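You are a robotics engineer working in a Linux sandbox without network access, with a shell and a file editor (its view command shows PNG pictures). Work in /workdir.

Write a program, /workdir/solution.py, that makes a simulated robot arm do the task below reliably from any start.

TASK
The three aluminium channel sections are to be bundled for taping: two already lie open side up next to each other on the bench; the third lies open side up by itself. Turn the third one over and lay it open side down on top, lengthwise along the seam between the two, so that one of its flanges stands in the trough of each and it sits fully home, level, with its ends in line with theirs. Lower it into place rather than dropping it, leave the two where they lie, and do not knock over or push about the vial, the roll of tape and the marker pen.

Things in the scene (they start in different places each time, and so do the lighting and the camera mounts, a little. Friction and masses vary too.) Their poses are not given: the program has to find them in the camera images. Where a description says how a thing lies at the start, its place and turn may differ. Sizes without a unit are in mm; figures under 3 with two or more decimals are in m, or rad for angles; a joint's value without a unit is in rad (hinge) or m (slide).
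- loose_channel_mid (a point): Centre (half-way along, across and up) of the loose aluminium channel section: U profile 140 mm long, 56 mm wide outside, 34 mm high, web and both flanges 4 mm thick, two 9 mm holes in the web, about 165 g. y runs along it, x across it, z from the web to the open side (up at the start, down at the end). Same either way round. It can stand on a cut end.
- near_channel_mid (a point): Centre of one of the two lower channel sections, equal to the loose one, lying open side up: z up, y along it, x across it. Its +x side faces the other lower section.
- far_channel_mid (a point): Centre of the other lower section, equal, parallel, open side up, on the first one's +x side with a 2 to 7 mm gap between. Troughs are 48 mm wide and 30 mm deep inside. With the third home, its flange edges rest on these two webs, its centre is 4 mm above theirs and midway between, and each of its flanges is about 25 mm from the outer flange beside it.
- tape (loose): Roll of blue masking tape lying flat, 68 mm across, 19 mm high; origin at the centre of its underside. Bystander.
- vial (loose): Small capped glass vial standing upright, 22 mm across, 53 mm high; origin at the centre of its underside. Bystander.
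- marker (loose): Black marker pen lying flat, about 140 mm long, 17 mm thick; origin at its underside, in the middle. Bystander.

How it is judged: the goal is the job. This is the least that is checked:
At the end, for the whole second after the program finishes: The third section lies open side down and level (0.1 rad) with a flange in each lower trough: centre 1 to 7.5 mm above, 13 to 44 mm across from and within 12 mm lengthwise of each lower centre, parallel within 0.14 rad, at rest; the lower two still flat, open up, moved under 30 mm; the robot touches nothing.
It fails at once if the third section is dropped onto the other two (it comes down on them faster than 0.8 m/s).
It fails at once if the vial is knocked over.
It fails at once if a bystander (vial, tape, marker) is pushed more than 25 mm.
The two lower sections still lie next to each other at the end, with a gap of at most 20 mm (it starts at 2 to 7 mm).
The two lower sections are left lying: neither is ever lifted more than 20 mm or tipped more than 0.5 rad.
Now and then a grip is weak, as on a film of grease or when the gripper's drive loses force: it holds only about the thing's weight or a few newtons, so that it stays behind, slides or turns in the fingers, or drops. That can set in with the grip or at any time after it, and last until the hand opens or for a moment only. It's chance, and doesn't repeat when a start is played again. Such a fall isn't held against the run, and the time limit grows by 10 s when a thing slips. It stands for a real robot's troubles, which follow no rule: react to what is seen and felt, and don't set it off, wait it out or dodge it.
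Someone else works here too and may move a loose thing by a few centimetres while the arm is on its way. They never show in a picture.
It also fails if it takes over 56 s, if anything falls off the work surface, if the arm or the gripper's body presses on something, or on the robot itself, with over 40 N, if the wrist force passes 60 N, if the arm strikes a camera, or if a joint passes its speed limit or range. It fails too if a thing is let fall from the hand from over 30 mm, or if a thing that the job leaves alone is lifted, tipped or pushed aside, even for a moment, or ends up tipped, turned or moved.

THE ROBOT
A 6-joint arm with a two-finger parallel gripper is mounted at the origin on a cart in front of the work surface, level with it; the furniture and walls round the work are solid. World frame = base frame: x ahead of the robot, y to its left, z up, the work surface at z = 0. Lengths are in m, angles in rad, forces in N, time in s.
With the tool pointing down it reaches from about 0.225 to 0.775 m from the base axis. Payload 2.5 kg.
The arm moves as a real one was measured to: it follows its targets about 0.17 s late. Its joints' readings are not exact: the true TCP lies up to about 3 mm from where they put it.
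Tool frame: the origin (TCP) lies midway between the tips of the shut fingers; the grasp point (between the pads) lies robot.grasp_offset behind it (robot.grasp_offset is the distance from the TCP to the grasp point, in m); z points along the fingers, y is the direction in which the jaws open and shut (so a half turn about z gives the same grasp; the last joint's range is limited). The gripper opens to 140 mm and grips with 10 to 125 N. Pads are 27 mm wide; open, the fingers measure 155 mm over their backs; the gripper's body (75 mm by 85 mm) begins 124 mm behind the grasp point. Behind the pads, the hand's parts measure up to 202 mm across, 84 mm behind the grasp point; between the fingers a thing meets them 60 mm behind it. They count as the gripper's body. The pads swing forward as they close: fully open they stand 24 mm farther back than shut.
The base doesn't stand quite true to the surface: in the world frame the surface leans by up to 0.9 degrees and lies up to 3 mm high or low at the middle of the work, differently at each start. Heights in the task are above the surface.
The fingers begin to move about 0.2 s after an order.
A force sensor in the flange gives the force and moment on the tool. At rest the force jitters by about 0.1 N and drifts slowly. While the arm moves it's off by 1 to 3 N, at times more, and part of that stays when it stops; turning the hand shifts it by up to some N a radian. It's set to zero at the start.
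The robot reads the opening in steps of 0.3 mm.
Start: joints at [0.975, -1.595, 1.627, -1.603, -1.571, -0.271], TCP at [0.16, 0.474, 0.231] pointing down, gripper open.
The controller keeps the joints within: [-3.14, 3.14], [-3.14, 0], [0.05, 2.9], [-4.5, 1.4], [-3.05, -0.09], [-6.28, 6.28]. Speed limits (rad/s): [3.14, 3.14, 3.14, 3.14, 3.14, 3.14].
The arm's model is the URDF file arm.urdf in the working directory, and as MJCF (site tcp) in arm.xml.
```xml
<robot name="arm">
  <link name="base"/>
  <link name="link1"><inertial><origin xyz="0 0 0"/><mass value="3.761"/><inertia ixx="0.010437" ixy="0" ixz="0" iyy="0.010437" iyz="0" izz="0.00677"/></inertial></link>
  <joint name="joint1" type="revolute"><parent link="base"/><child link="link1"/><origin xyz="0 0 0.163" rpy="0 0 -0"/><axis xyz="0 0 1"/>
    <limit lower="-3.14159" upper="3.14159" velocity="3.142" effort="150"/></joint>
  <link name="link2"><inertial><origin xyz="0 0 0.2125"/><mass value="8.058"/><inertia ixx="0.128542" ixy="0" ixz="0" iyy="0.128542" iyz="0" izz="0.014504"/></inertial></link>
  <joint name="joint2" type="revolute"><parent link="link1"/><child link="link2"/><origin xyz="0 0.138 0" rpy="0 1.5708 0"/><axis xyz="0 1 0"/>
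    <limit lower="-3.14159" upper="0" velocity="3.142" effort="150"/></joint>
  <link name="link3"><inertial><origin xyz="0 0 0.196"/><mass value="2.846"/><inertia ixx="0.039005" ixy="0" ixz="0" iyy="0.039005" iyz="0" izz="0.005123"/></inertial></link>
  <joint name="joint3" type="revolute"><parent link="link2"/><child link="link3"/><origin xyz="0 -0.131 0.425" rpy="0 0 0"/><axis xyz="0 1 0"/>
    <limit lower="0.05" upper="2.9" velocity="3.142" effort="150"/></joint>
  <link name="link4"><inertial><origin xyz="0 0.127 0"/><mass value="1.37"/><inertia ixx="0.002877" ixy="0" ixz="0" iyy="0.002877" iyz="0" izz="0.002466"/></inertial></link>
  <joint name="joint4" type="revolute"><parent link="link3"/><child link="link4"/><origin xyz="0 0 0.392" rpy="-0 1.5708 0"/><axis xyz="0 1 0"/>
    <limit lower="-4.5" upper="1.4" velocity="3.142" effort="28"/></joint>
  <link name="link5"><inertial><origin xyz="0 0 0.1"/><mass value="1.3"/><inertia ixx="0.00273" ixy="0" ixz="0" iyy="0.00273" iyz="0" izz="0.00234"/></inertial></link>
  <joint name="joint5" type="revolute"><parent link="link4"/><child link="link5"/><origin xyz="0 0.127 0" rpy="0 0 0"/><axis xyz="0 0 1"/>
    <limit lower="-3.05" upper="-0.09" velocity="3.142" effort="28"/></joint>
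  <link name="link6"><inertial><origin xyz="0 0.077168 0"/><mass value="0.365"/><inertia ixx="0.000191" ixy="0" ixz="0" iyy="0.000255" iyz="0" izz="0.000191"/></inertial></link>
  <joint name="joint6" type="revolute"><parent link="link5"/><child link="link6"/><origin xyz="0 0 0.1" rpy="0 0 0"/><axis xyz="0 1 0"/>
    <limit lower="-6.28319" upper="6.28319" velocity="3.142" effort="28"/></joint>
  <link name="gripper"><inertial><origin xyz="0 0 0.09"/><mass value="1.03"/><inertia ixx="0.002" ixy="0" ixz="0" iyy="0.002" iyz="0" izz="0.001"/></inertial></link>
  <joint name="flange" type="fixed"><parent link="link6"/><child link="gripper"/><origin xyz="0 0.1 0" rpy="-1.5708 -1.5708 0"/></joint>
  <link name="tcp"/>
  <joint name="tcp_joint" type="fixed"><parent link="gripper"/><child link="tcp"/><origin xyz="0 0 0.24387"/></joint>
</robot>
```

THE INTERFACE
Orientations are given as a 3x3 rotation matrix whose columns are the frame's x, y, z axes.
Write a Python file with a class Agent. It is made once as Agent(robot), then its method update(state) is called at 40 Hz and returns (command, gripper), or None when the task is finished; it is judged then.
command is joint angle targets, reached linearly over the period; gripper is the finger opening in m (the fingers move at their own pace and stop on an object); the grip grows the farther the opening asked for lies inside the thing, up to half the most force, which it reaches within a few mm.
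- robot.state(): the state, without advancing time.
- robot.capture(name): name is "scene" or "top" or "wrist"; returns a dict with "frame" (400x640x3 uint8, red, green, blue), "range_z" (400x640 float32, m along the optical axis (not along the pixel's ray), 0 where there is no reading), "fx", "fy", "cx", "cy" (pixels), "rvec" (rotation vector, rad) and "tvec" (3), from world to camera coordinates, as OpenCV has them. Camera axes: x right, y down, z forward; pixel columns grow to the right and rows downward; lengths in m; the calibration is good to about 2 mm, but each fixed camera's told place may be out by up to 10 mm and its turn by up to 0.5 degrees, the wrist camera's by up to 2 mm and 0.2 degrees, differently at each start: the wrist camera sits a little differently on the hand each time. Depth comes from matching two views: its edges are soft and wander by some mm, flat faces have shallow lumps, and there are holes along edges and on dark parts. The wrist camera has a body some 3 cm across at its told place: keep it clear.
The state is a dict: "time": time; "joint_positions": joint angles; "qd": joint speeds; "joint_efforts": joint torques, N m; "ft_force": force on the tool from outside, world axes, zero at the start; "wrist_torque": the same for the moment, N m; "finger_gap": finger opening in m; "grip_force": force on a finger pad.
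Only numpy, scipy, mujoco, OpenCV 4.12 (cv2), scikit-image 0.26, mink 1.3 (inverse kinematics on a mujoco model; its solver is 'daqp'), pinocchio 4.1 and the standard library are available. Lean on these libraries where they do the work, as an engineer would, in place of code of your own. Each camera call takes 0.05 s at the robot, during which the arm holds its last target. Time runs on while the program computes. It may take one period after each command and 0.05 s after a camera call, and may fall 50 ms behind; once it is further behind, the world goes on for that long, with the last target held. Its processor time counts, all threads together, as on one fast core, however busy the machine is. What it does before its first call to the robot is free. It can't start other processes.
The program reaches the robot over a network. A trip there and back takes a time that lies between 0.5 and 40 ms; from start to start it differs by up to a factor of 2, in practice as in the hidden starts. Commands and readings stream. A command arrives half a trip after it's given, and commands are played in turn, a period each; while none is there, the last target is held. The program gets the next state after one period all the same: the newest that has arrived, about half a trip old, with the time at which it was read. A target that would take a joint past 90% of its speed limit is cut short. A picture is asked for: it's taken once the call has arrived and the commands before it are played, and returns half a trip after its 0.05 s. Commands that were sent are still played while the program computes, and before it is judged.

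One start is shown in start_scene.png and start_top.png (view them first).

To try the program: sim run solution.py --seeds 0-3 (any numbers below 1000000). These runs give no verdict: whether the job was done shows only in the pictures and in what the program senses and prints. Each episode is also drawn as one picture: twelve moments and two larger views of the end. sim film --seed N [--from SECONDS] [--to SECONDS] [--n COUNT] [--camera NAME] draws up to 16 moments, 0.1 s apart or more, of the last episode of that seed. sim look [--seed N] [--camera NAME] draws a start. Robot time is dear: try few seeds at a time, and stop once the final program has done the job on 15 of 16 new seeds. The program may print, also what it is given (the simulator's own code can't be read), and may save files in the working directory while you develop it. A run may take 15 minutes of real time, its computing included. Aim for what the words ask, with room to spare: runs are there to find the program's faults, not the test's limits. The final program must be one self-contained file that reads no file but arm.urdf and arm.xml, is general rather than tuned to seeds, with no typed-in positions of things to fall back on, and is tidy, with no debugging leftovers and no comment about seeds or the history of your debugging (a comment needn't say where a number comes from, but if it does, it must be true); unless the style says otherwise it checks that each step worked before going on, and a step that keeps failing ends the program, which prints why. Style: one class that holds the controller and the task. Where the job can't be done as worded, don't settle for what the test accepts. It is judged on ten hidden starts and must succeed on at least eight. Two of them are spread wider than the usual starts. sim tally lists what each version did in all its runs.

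View /workdir/start_scene.png

View /workdir/start_top.png

```bash
cd /workdir; ls -la; cat arm.xml; sim --help; nproc
```

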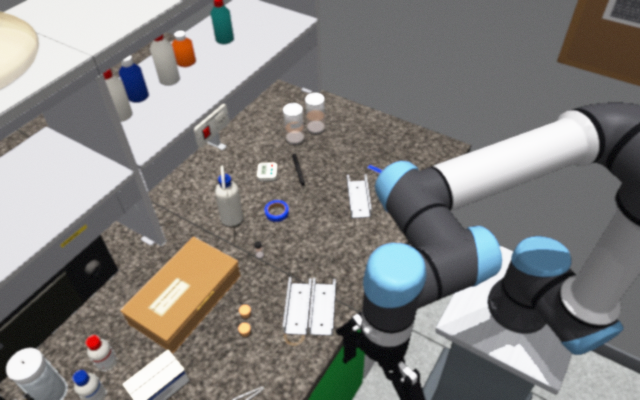

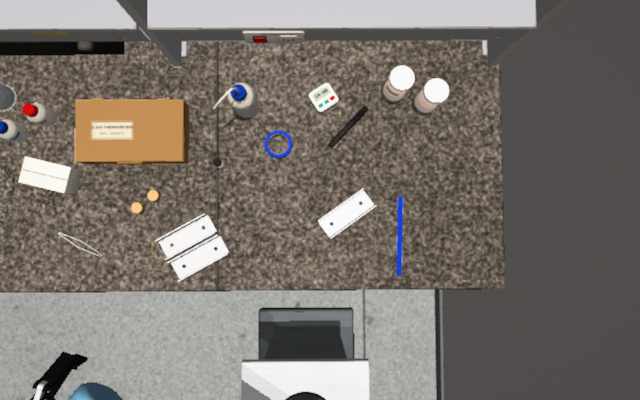

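```text
total 780
drwxr-xr-x  3 agent agent   4096 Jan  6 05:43 .
drwxr-xr-x 23 root  root    4096 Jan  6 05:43 ..
-rw-r--r--  1 agent agent   2854 Jan  1  1970 arm.urdf
-rw-r--r--  1 agent agent   1910 Jan  1  1970 arm.xml
drwxr-xr-x  2 agent agent   4096 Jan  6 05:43 pics
-rw-r--r--  1 agent agent 393322 Jan  1  1970 start_scene.png
-rw-r--r--  1 agent agent 380819 Jan  1  1970 start_top.png
<mujoco model="arm">
  <compiler angle="radian" eulerseq="XYZ"/>
  <worldbody>
    <body name="link1" pos="0 0 0.163" euler="0 0 -0">
      <joint name="joint1" axis="0 0 1" range="-3.14159 3.14159" armature="2.92"/>
      <inertial pos="0 0 0" mass="3.761" fullinertia="0.010437 0.010437 0.00677 0 0 0"/>
      <body name="link2" pos="0 0.138 0" euler="0 1.5708 0">
        <joint name="joint2" axis="0 1 0" range="-3.14159 0" armature="2.93"/>
        <inertial pos="0 0 0.2125" mass="8.058" fullinertia="0.128542 0.128542 0.014504 0 0 0"/>
        <body name="link3" pos="0 -0.131 0.425" euler="0 0 0">
          <joint name="joint3" axis="0 1 0" range="0.05 2.9" armature="2.59"/>
          <inertial pos="0 0 0.196" mass="2.846" fullinertia="0.039005 0.039005 0.005123 0 0 0"/>
          <body name="link4" pos="0 0 0.392" euler="-0 1.5708 0">
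            <joint name="joint4" axis="0 1 0" range="-4.5 1.4" armature="0.304"/>
            <inertial pos="0 0.127 0" mass="1.37" fullinertia="0.002877 0.002877 0.002466 0 0 0"/>
            <body name="link5" pos="0 0.127 0" euler="0 0 0">
              <joint name="joint5" axis="0 0 1" range="-3.05 -0.09" armature="0.299"/>
              <inertial pos="0 0 0.1" mass="1.3" fullinertia="0.00273 0.00273 0.00234 0 0 0"/>
              <body name="link6" pos="0 0 0.1" euler="0 0 0">
                <joint name="joint6" axis="0 1 0" range="-6.28319 6.28319" armature="0.292"/>
                <inertial pos="0 0.077168 0" mass="0.365" fullinertia="0.000191 0.000255 0.000191 0 0 0"/>
                <body name="gripper" pos="0 0.1 0" euler="-1.5708 -1.5708 0">
                  <inertial pos="0 0 0.090" mass="1.03" diaginertia="0.002 0.002 0.001"/>
                  <site name="tcp" pos="0 0 0.24387"/>
                </body>
              </body>
            </body>
          </body>
        </body>
      </body>
    </body>
  </worldbody>
</mujoco>usage: sim [-h] {run,look,film,tally} ...

positional arguments:
  {run,look,film,tally}

options:
  -h, --help            show this help message and exit
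4
```

```bash
cd /workdir; for c in run look film tally; do sim $c --help; done; ls pics; for s in 0 1 2 3 4 5; do sim look --seed $s --camera top; done; ls pics
```

```text
usage: sim run [-h] [--seeds SEEDS] [--film] program

positional arguments:
  program

options:
  -h, --help     show this help message and exit
  --seeds SEEDS
  --film
usage: sim look [-h] [--seed SEED] [--camera CAMERA]

options:
  -h, --help       show this help message and exit
  --seed SEED
  --camera CAMERA
usage: sim film [-h] [--seed SEED] [--from START] [--to STOP] [--n N]
                [--camera CAMERA]

options:
  -h, --help       show this help message and exit
  --seed SEED
  --from START
  --to STOP
  --n N
  --camera CAMERA
usage: sim tally [-h] [program]

positional arguments:
  program

options:
  -h, --help  show this help message and exit
picture: /workdir/pics/look_1.png
picture: /workdir/pics/look_2.png
picture: /workdir/pics/look_3.png
picture: /workdir/pics/look_4.png
picture: /workdir/pics/look_5.png
picture: /workdir/pics/look_6.png
look_1.png
look_2.png
look_3.png
look_4.png
look_5.png
look_6.png
```

```bash
cd /workdir; for s in 6 7 8 9 10 11; do sim look --seed $s --camera top; done; sim look --seed 0 --camera wrist; python -c "
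import cv2,numpy as np
im=[cv2.imread(f'pics/look_{i}.png') for i in range(1,13)]
print(im[0].shape)
cv2.imwrite('m.png',np.vstack([np.hstack(im[i*3:i*3+3]) for i in range(4)]))"
```

View /workdir/m.png

View /workdir/pics/look_13.png

```text
picture: /workdir/pics/look_7.png
picture: /workdir/pics/look_8.png
picture: /workdir/pics/look_9.png
picture: /workdir/pics/look_10.png
picture: /workdir/pics/look_11.png
picture: /workdir/pics/look_12.png
picture: /workdir/pics/look_13.png
(400, 640, 3)
```

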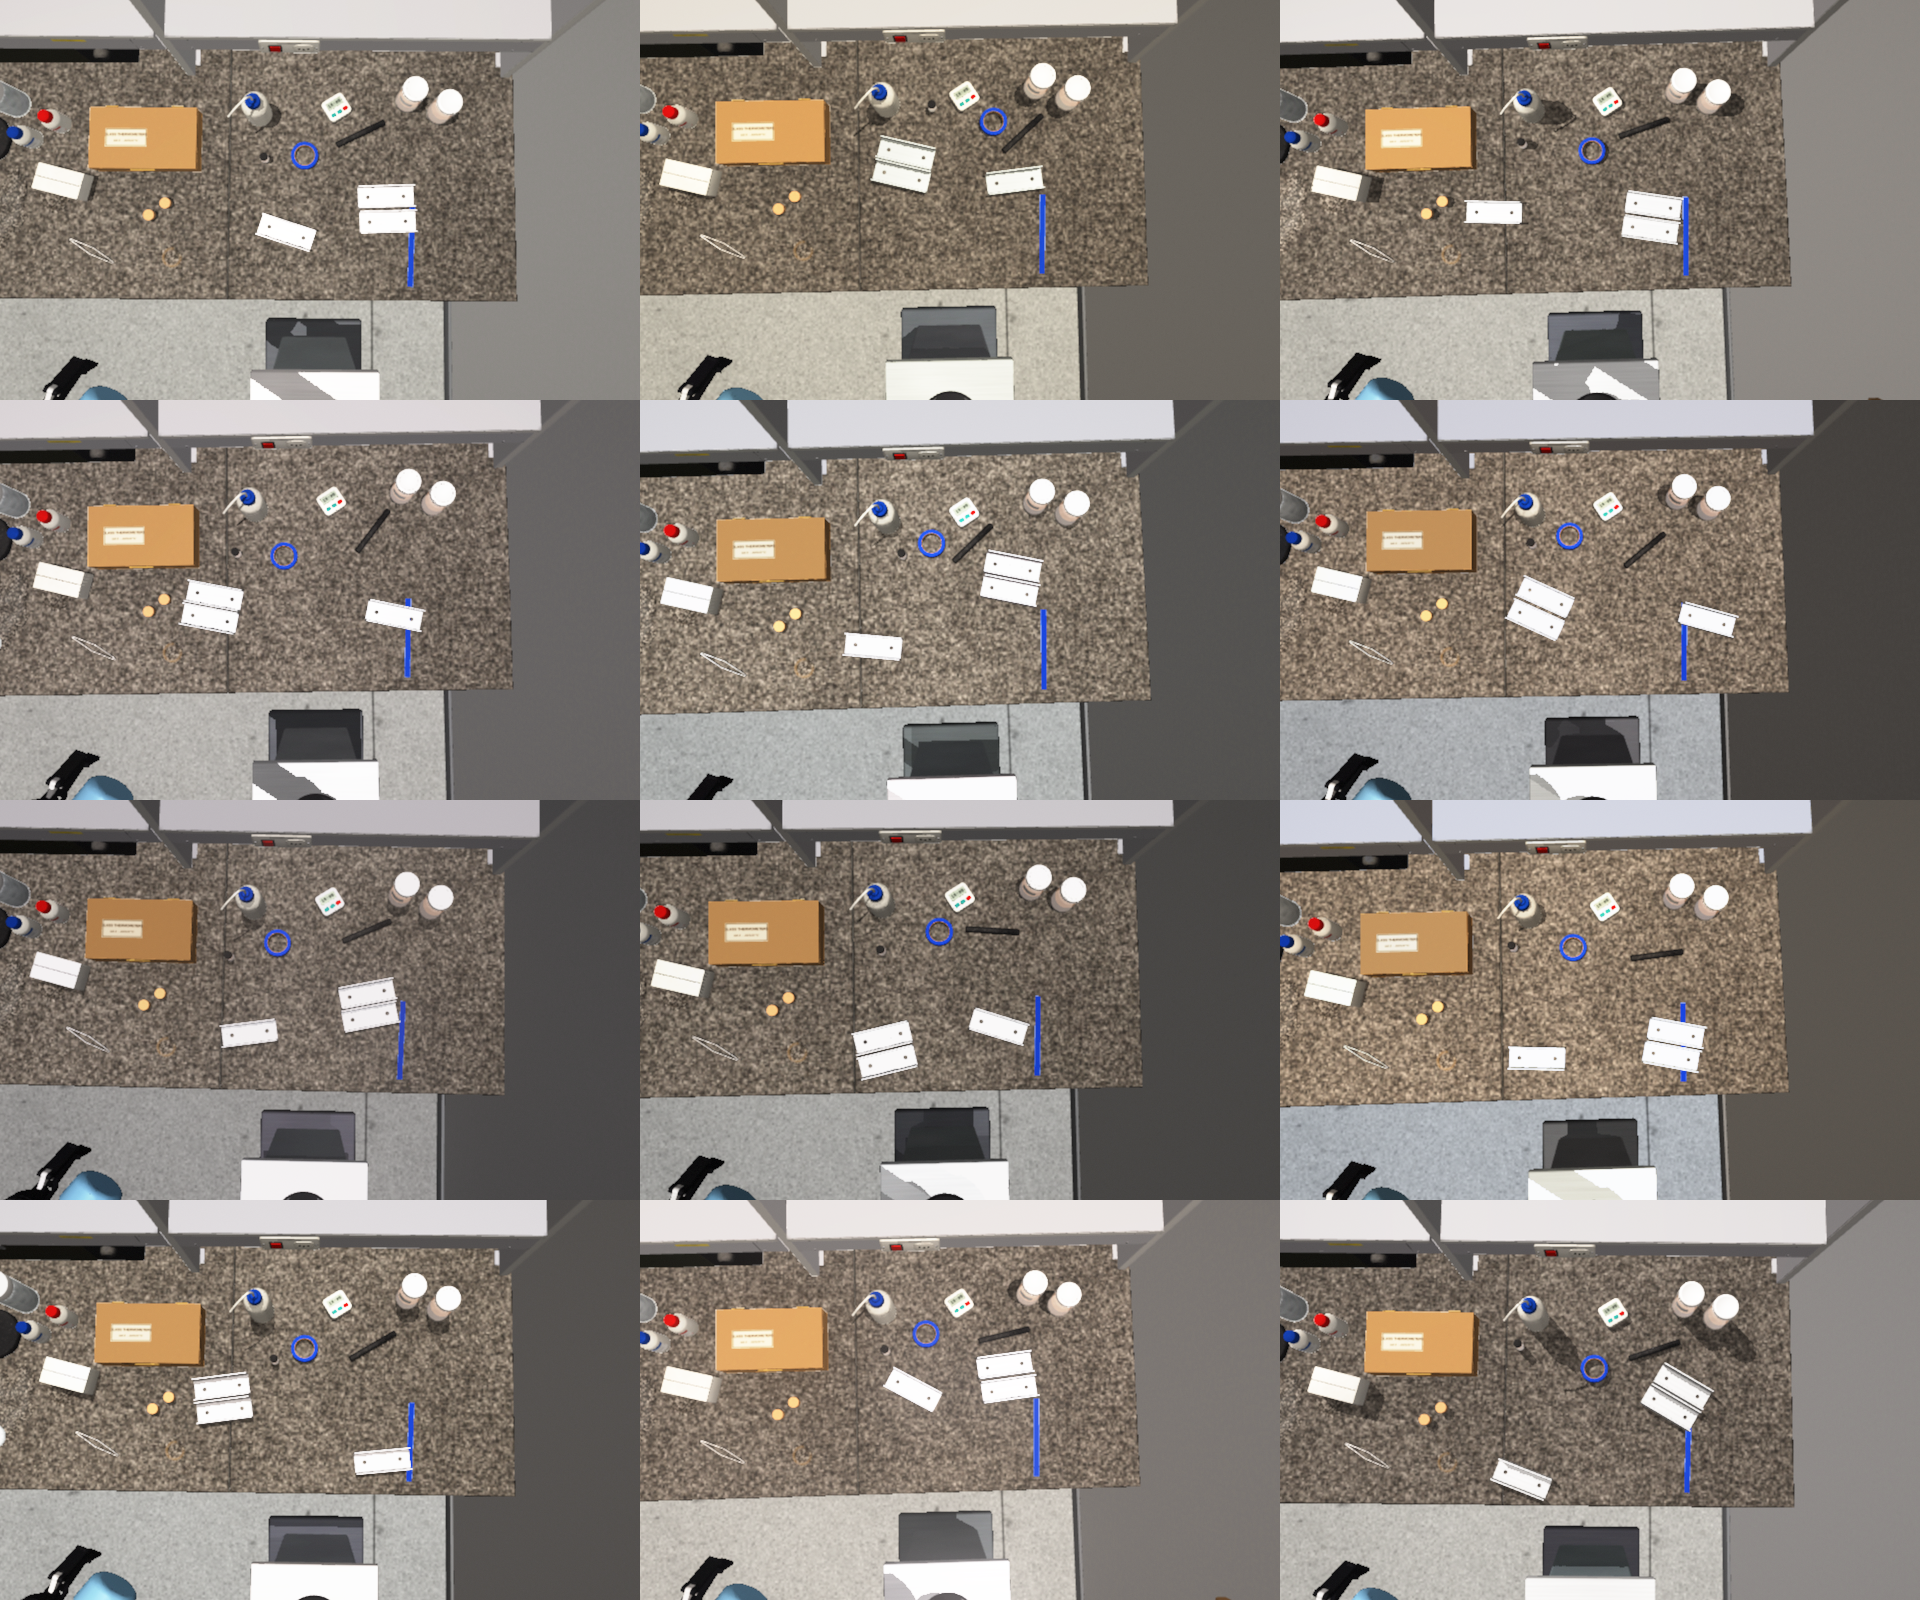

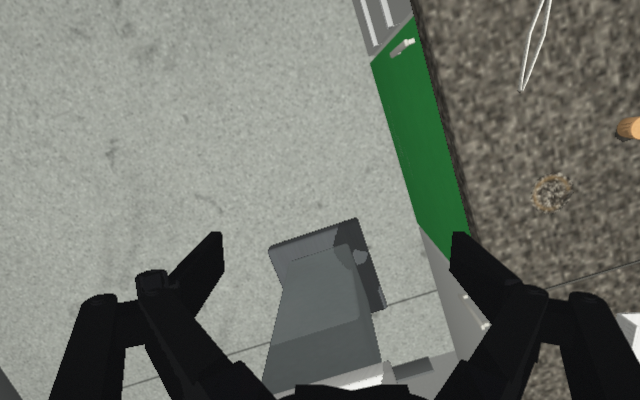

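```bash
cd /workdir; mkdir -p dev; cat > dev/probe.py <<'E'
import numpy as np, mujoco, pickle
from scipy.spatial.transform import Rotation as Ro
class Agent:
    def __init__(s, robot):
        s.r=robot; s.m=mujoco.MjModel.from_xml_path('arm.xml'); s.d=mujoco.MjData(s.m); s.g=s.run(); s.log=[]; s.st=[]
        print([a for a in dir(robot) if not a.startswith('_')], robot.grasp_offset)
    def fk(s,q):
        s.d.qpos[:]=q; mujoco.mj_kinematics(s.m,s.d); mujoco.mj_comPos(s.m,s.d)
        return s.d.site_xpos[0].copy(), s.d.site_xmat[0].reshape(3,3).copy()
    def ik(s,p,R,q):
        q=q.copy()
        for i in range(100):
            a,B=s.fk(q); e=np.r_[p-a,Ro.from_matrix(R@B.T).as_rotvec()]
            J=np.zeros((6,6)); mujoco.mj_jacSite(s.m,s.d,J[:3],J[3:],0)
            dq=np.linalg.solve(J.T@J+1e-4*np.eye(6),J.T@e); q+=dq*min(1,.3/max(1e-9,abs(dq).max()))
        return q
    def cap(s,n):
        c=s.r.capture(n); c['name']=n; c['state']=s.r.state(); s.log.append(c)
        p,R=s.fk(c['state']['joint_positions']); Rc=Ro.from_rotvec(np.ravel(c['rvec'])).as_matrix(); o=-Rc.T@np.ravel(c['tvec'])
        print(n,c['state']['time'],o.round(4),c['fx'],c['state']['finger_gap'])
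        if n=='wrist': print((R.T@(o-p)).round(4),(R.T@Rc.T).round(3).tolist())
    def go(s,q,T,g):
        q0=s.q.copy(); n=int(T*40)
        for i in range(1,n+1):
            u=i/n; s.q=q0+(q-q0)*(10*u**3-15*u**4+6*u**5); yield s.q,g
        for i in range(20): yield s.q,g
    def run(s):
        s.q=np.array(s.s['joint_positions']); print(s.s); p,R=s.fk(s.q); print(p,R)
        for n in('top','scene','wrist'): s.cap(n)
        for y,t in((0.05,0),(-0.2,0),(0.05,.6),(0.05,-.6)):
            R=Ro.from_rotvec([t,0,0]).as_matrix()@np.array([[0,-1,0],[-1,0,0],[0,0,-1.]])
            q=s.ik(np.array([.43,y,.14]),R,s.q); print(q)
            yield from s.go(q,2,.14); s.cap('wrist')
        s.cap('top'); s.cap('scene')
        for g in(.1,.056,0):
            yield from s.go(q,.8,g); s.cap('wrist')
        pickle.dump((s.log,s.st),open('dev/probe.pk','wb'))
    def update(s,state):
        s.s=state; c=next(s.g,None); s.st.append((state,c)); return c
E
sim run dev/probe.py --seeds 0
```

```text
seed 0: ran (16.32 s)
  peaks (forces smoothed over 0.04 s; joint_speed as a share of its limit): {'wrist_N': 1.1, 'joint_speed': 0.48}
  printed:
    ['MotionError', 'capture', 'grasp_offset', 'state'] 0.0188
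    {'time': 0.0, 'joint_positions': array([ 0.9747  , -1.5945  ,  1.6272  , -1.6035  , -1.5708  , -0.271308]), 'qd': array([ 9.30927233e-04, -7.22134807e-04, -2.07074003e-03, -1.22661596e-03,
           -1.49796918e-03,  3.23474272e-05]), 'joint_efforts': array([ 2.68477198e-03, -2.29624369e+01, -2.36943547e+01, -2.64294621e+00,
           -1.19202527e-02,  4.73886950e-03]), 'ft_force': array([0., 0., 0.]), 'wrist_torque': array([-3.12680559e-05, -4.39951536e-04,  2.66131260e-04]), 'grip_force': 0.0, 'finger_gap': 0.14008}
    [0.15955652 0.47386622 0.23119272] [[ 3.19104705e-01  9.47719466e-01  4.45867090e-06]
     [ 9.47719466e-01 -3.19104705e-01 -6.27403467e-06]
     [-4.52324193e-06  6.22764319e-06 -1.00000000e+00]]
    top 0.075 [4.9820e-01 2.0000e-04 1.3613e+00] 537.8546695859125 0.14008
    scene 0.1667 [0.0101 0.8105 1.1687] 542.233492994292 0.14008
    wrist 0.25 [0.1802 0.5531 0.4546] 345.55623995533716 0.14008
    [ 0.0817 -0.0057 -0.2234] [[-0.001, -0.97, -0.242], [1.0, -0.0, -0.001], [0.001, -0.242, 0.97]]
    [-0.19895261 -1.73086174  1.98537717 -1.82532271 -1.5707956   1.37184739]
    wrist 2.8417 [ 0.4357 -0.0317  0.3634] 345.55623995533716 0.14008
    [ 0.0817 -0.0057 -0.2234] [[-0.001, -0.97, -0.242], [1.0, -0.0, -0.001], [0.001, -0.242, 0.97]]
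    [-0.72181521 -1.62536732  1.89255628 -1.83799539 -1.5707939   0.84898479]
    wrist 5.4333 [ 0.4357 -0.2817  0.3634] 345.55623995533716 0.14008
    [ 0.0817 -0.0057 -0.2234] [[-0.001, -0.97, -0.242], [1.0, -0.0, -0.001], [0.001, -0.242, 0.97]]
    [-0.62342961 -1.64332451  1.97051195 -1.51799242 -1.09457456  0.85408161]
    wrist 8.0333 [ 0.4357 -0.1436  0.2783] 345.55623995533716 0.14008
    [ 0.0817 -0.0057 -0.2234] [[-0.001, -0.97, -0.242], [1.0, -0.0, -0.001], [0.001, -0.242, 0.97]]
    [ 0.24200346 -1.53733274  1.92385961 -1.79482839 -2.15099434  1.86141003]
    wrist 10.6333 [0.4357 0.1087 0.3706] 345.55623995533716 0.14008
    [ 0.0817 -0.0057 -0.2234] [[-0.001, -0.97, -0.242], [1.0, -0.0, -0.001], [0.001, -0.242, 0.97]]
    top 10.7167 [4.9820e-01 2.0000e-04 1.3613e+00] 537.8546695859125 0.14008
    scene 10.8083 [0.0101 0.8105 1.1687] 542.233492994292 0.14008
    wrist 12.2 [0.4357 0.1087 0.3706] 345.55623995533716 0.09996000000000001
    [ 0.0817 -0.0057 -0.2234] [[-0.001, -0.97, -0.242], [1.0, -0.0, -0.001], [0.001, -0.242, 0.97]]
    wrist 13.6 [0.4357 0.1087 0.3706] 345.55623995533716 0.056100000000000004
    [ 0.0817 -0.0057 -0.2234] [[-0.001, -0.97, -0.242], [1.0, -0.0, -0.001], [0.001, -0.242, 0.97]]
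    wrist 15.0 [0.4357 0.1087 0.3706] 345.55623995533716 0.0
    [ 0.0817 -0.0057 -0.2234] [[-0.001, -0.97, -0.242], [1.0, -0.0, -0.001], [0.001, -0.242, 0.97]]
seed 0 drawn, picture: /workdir/pics/film_1_0.png
1 run
```

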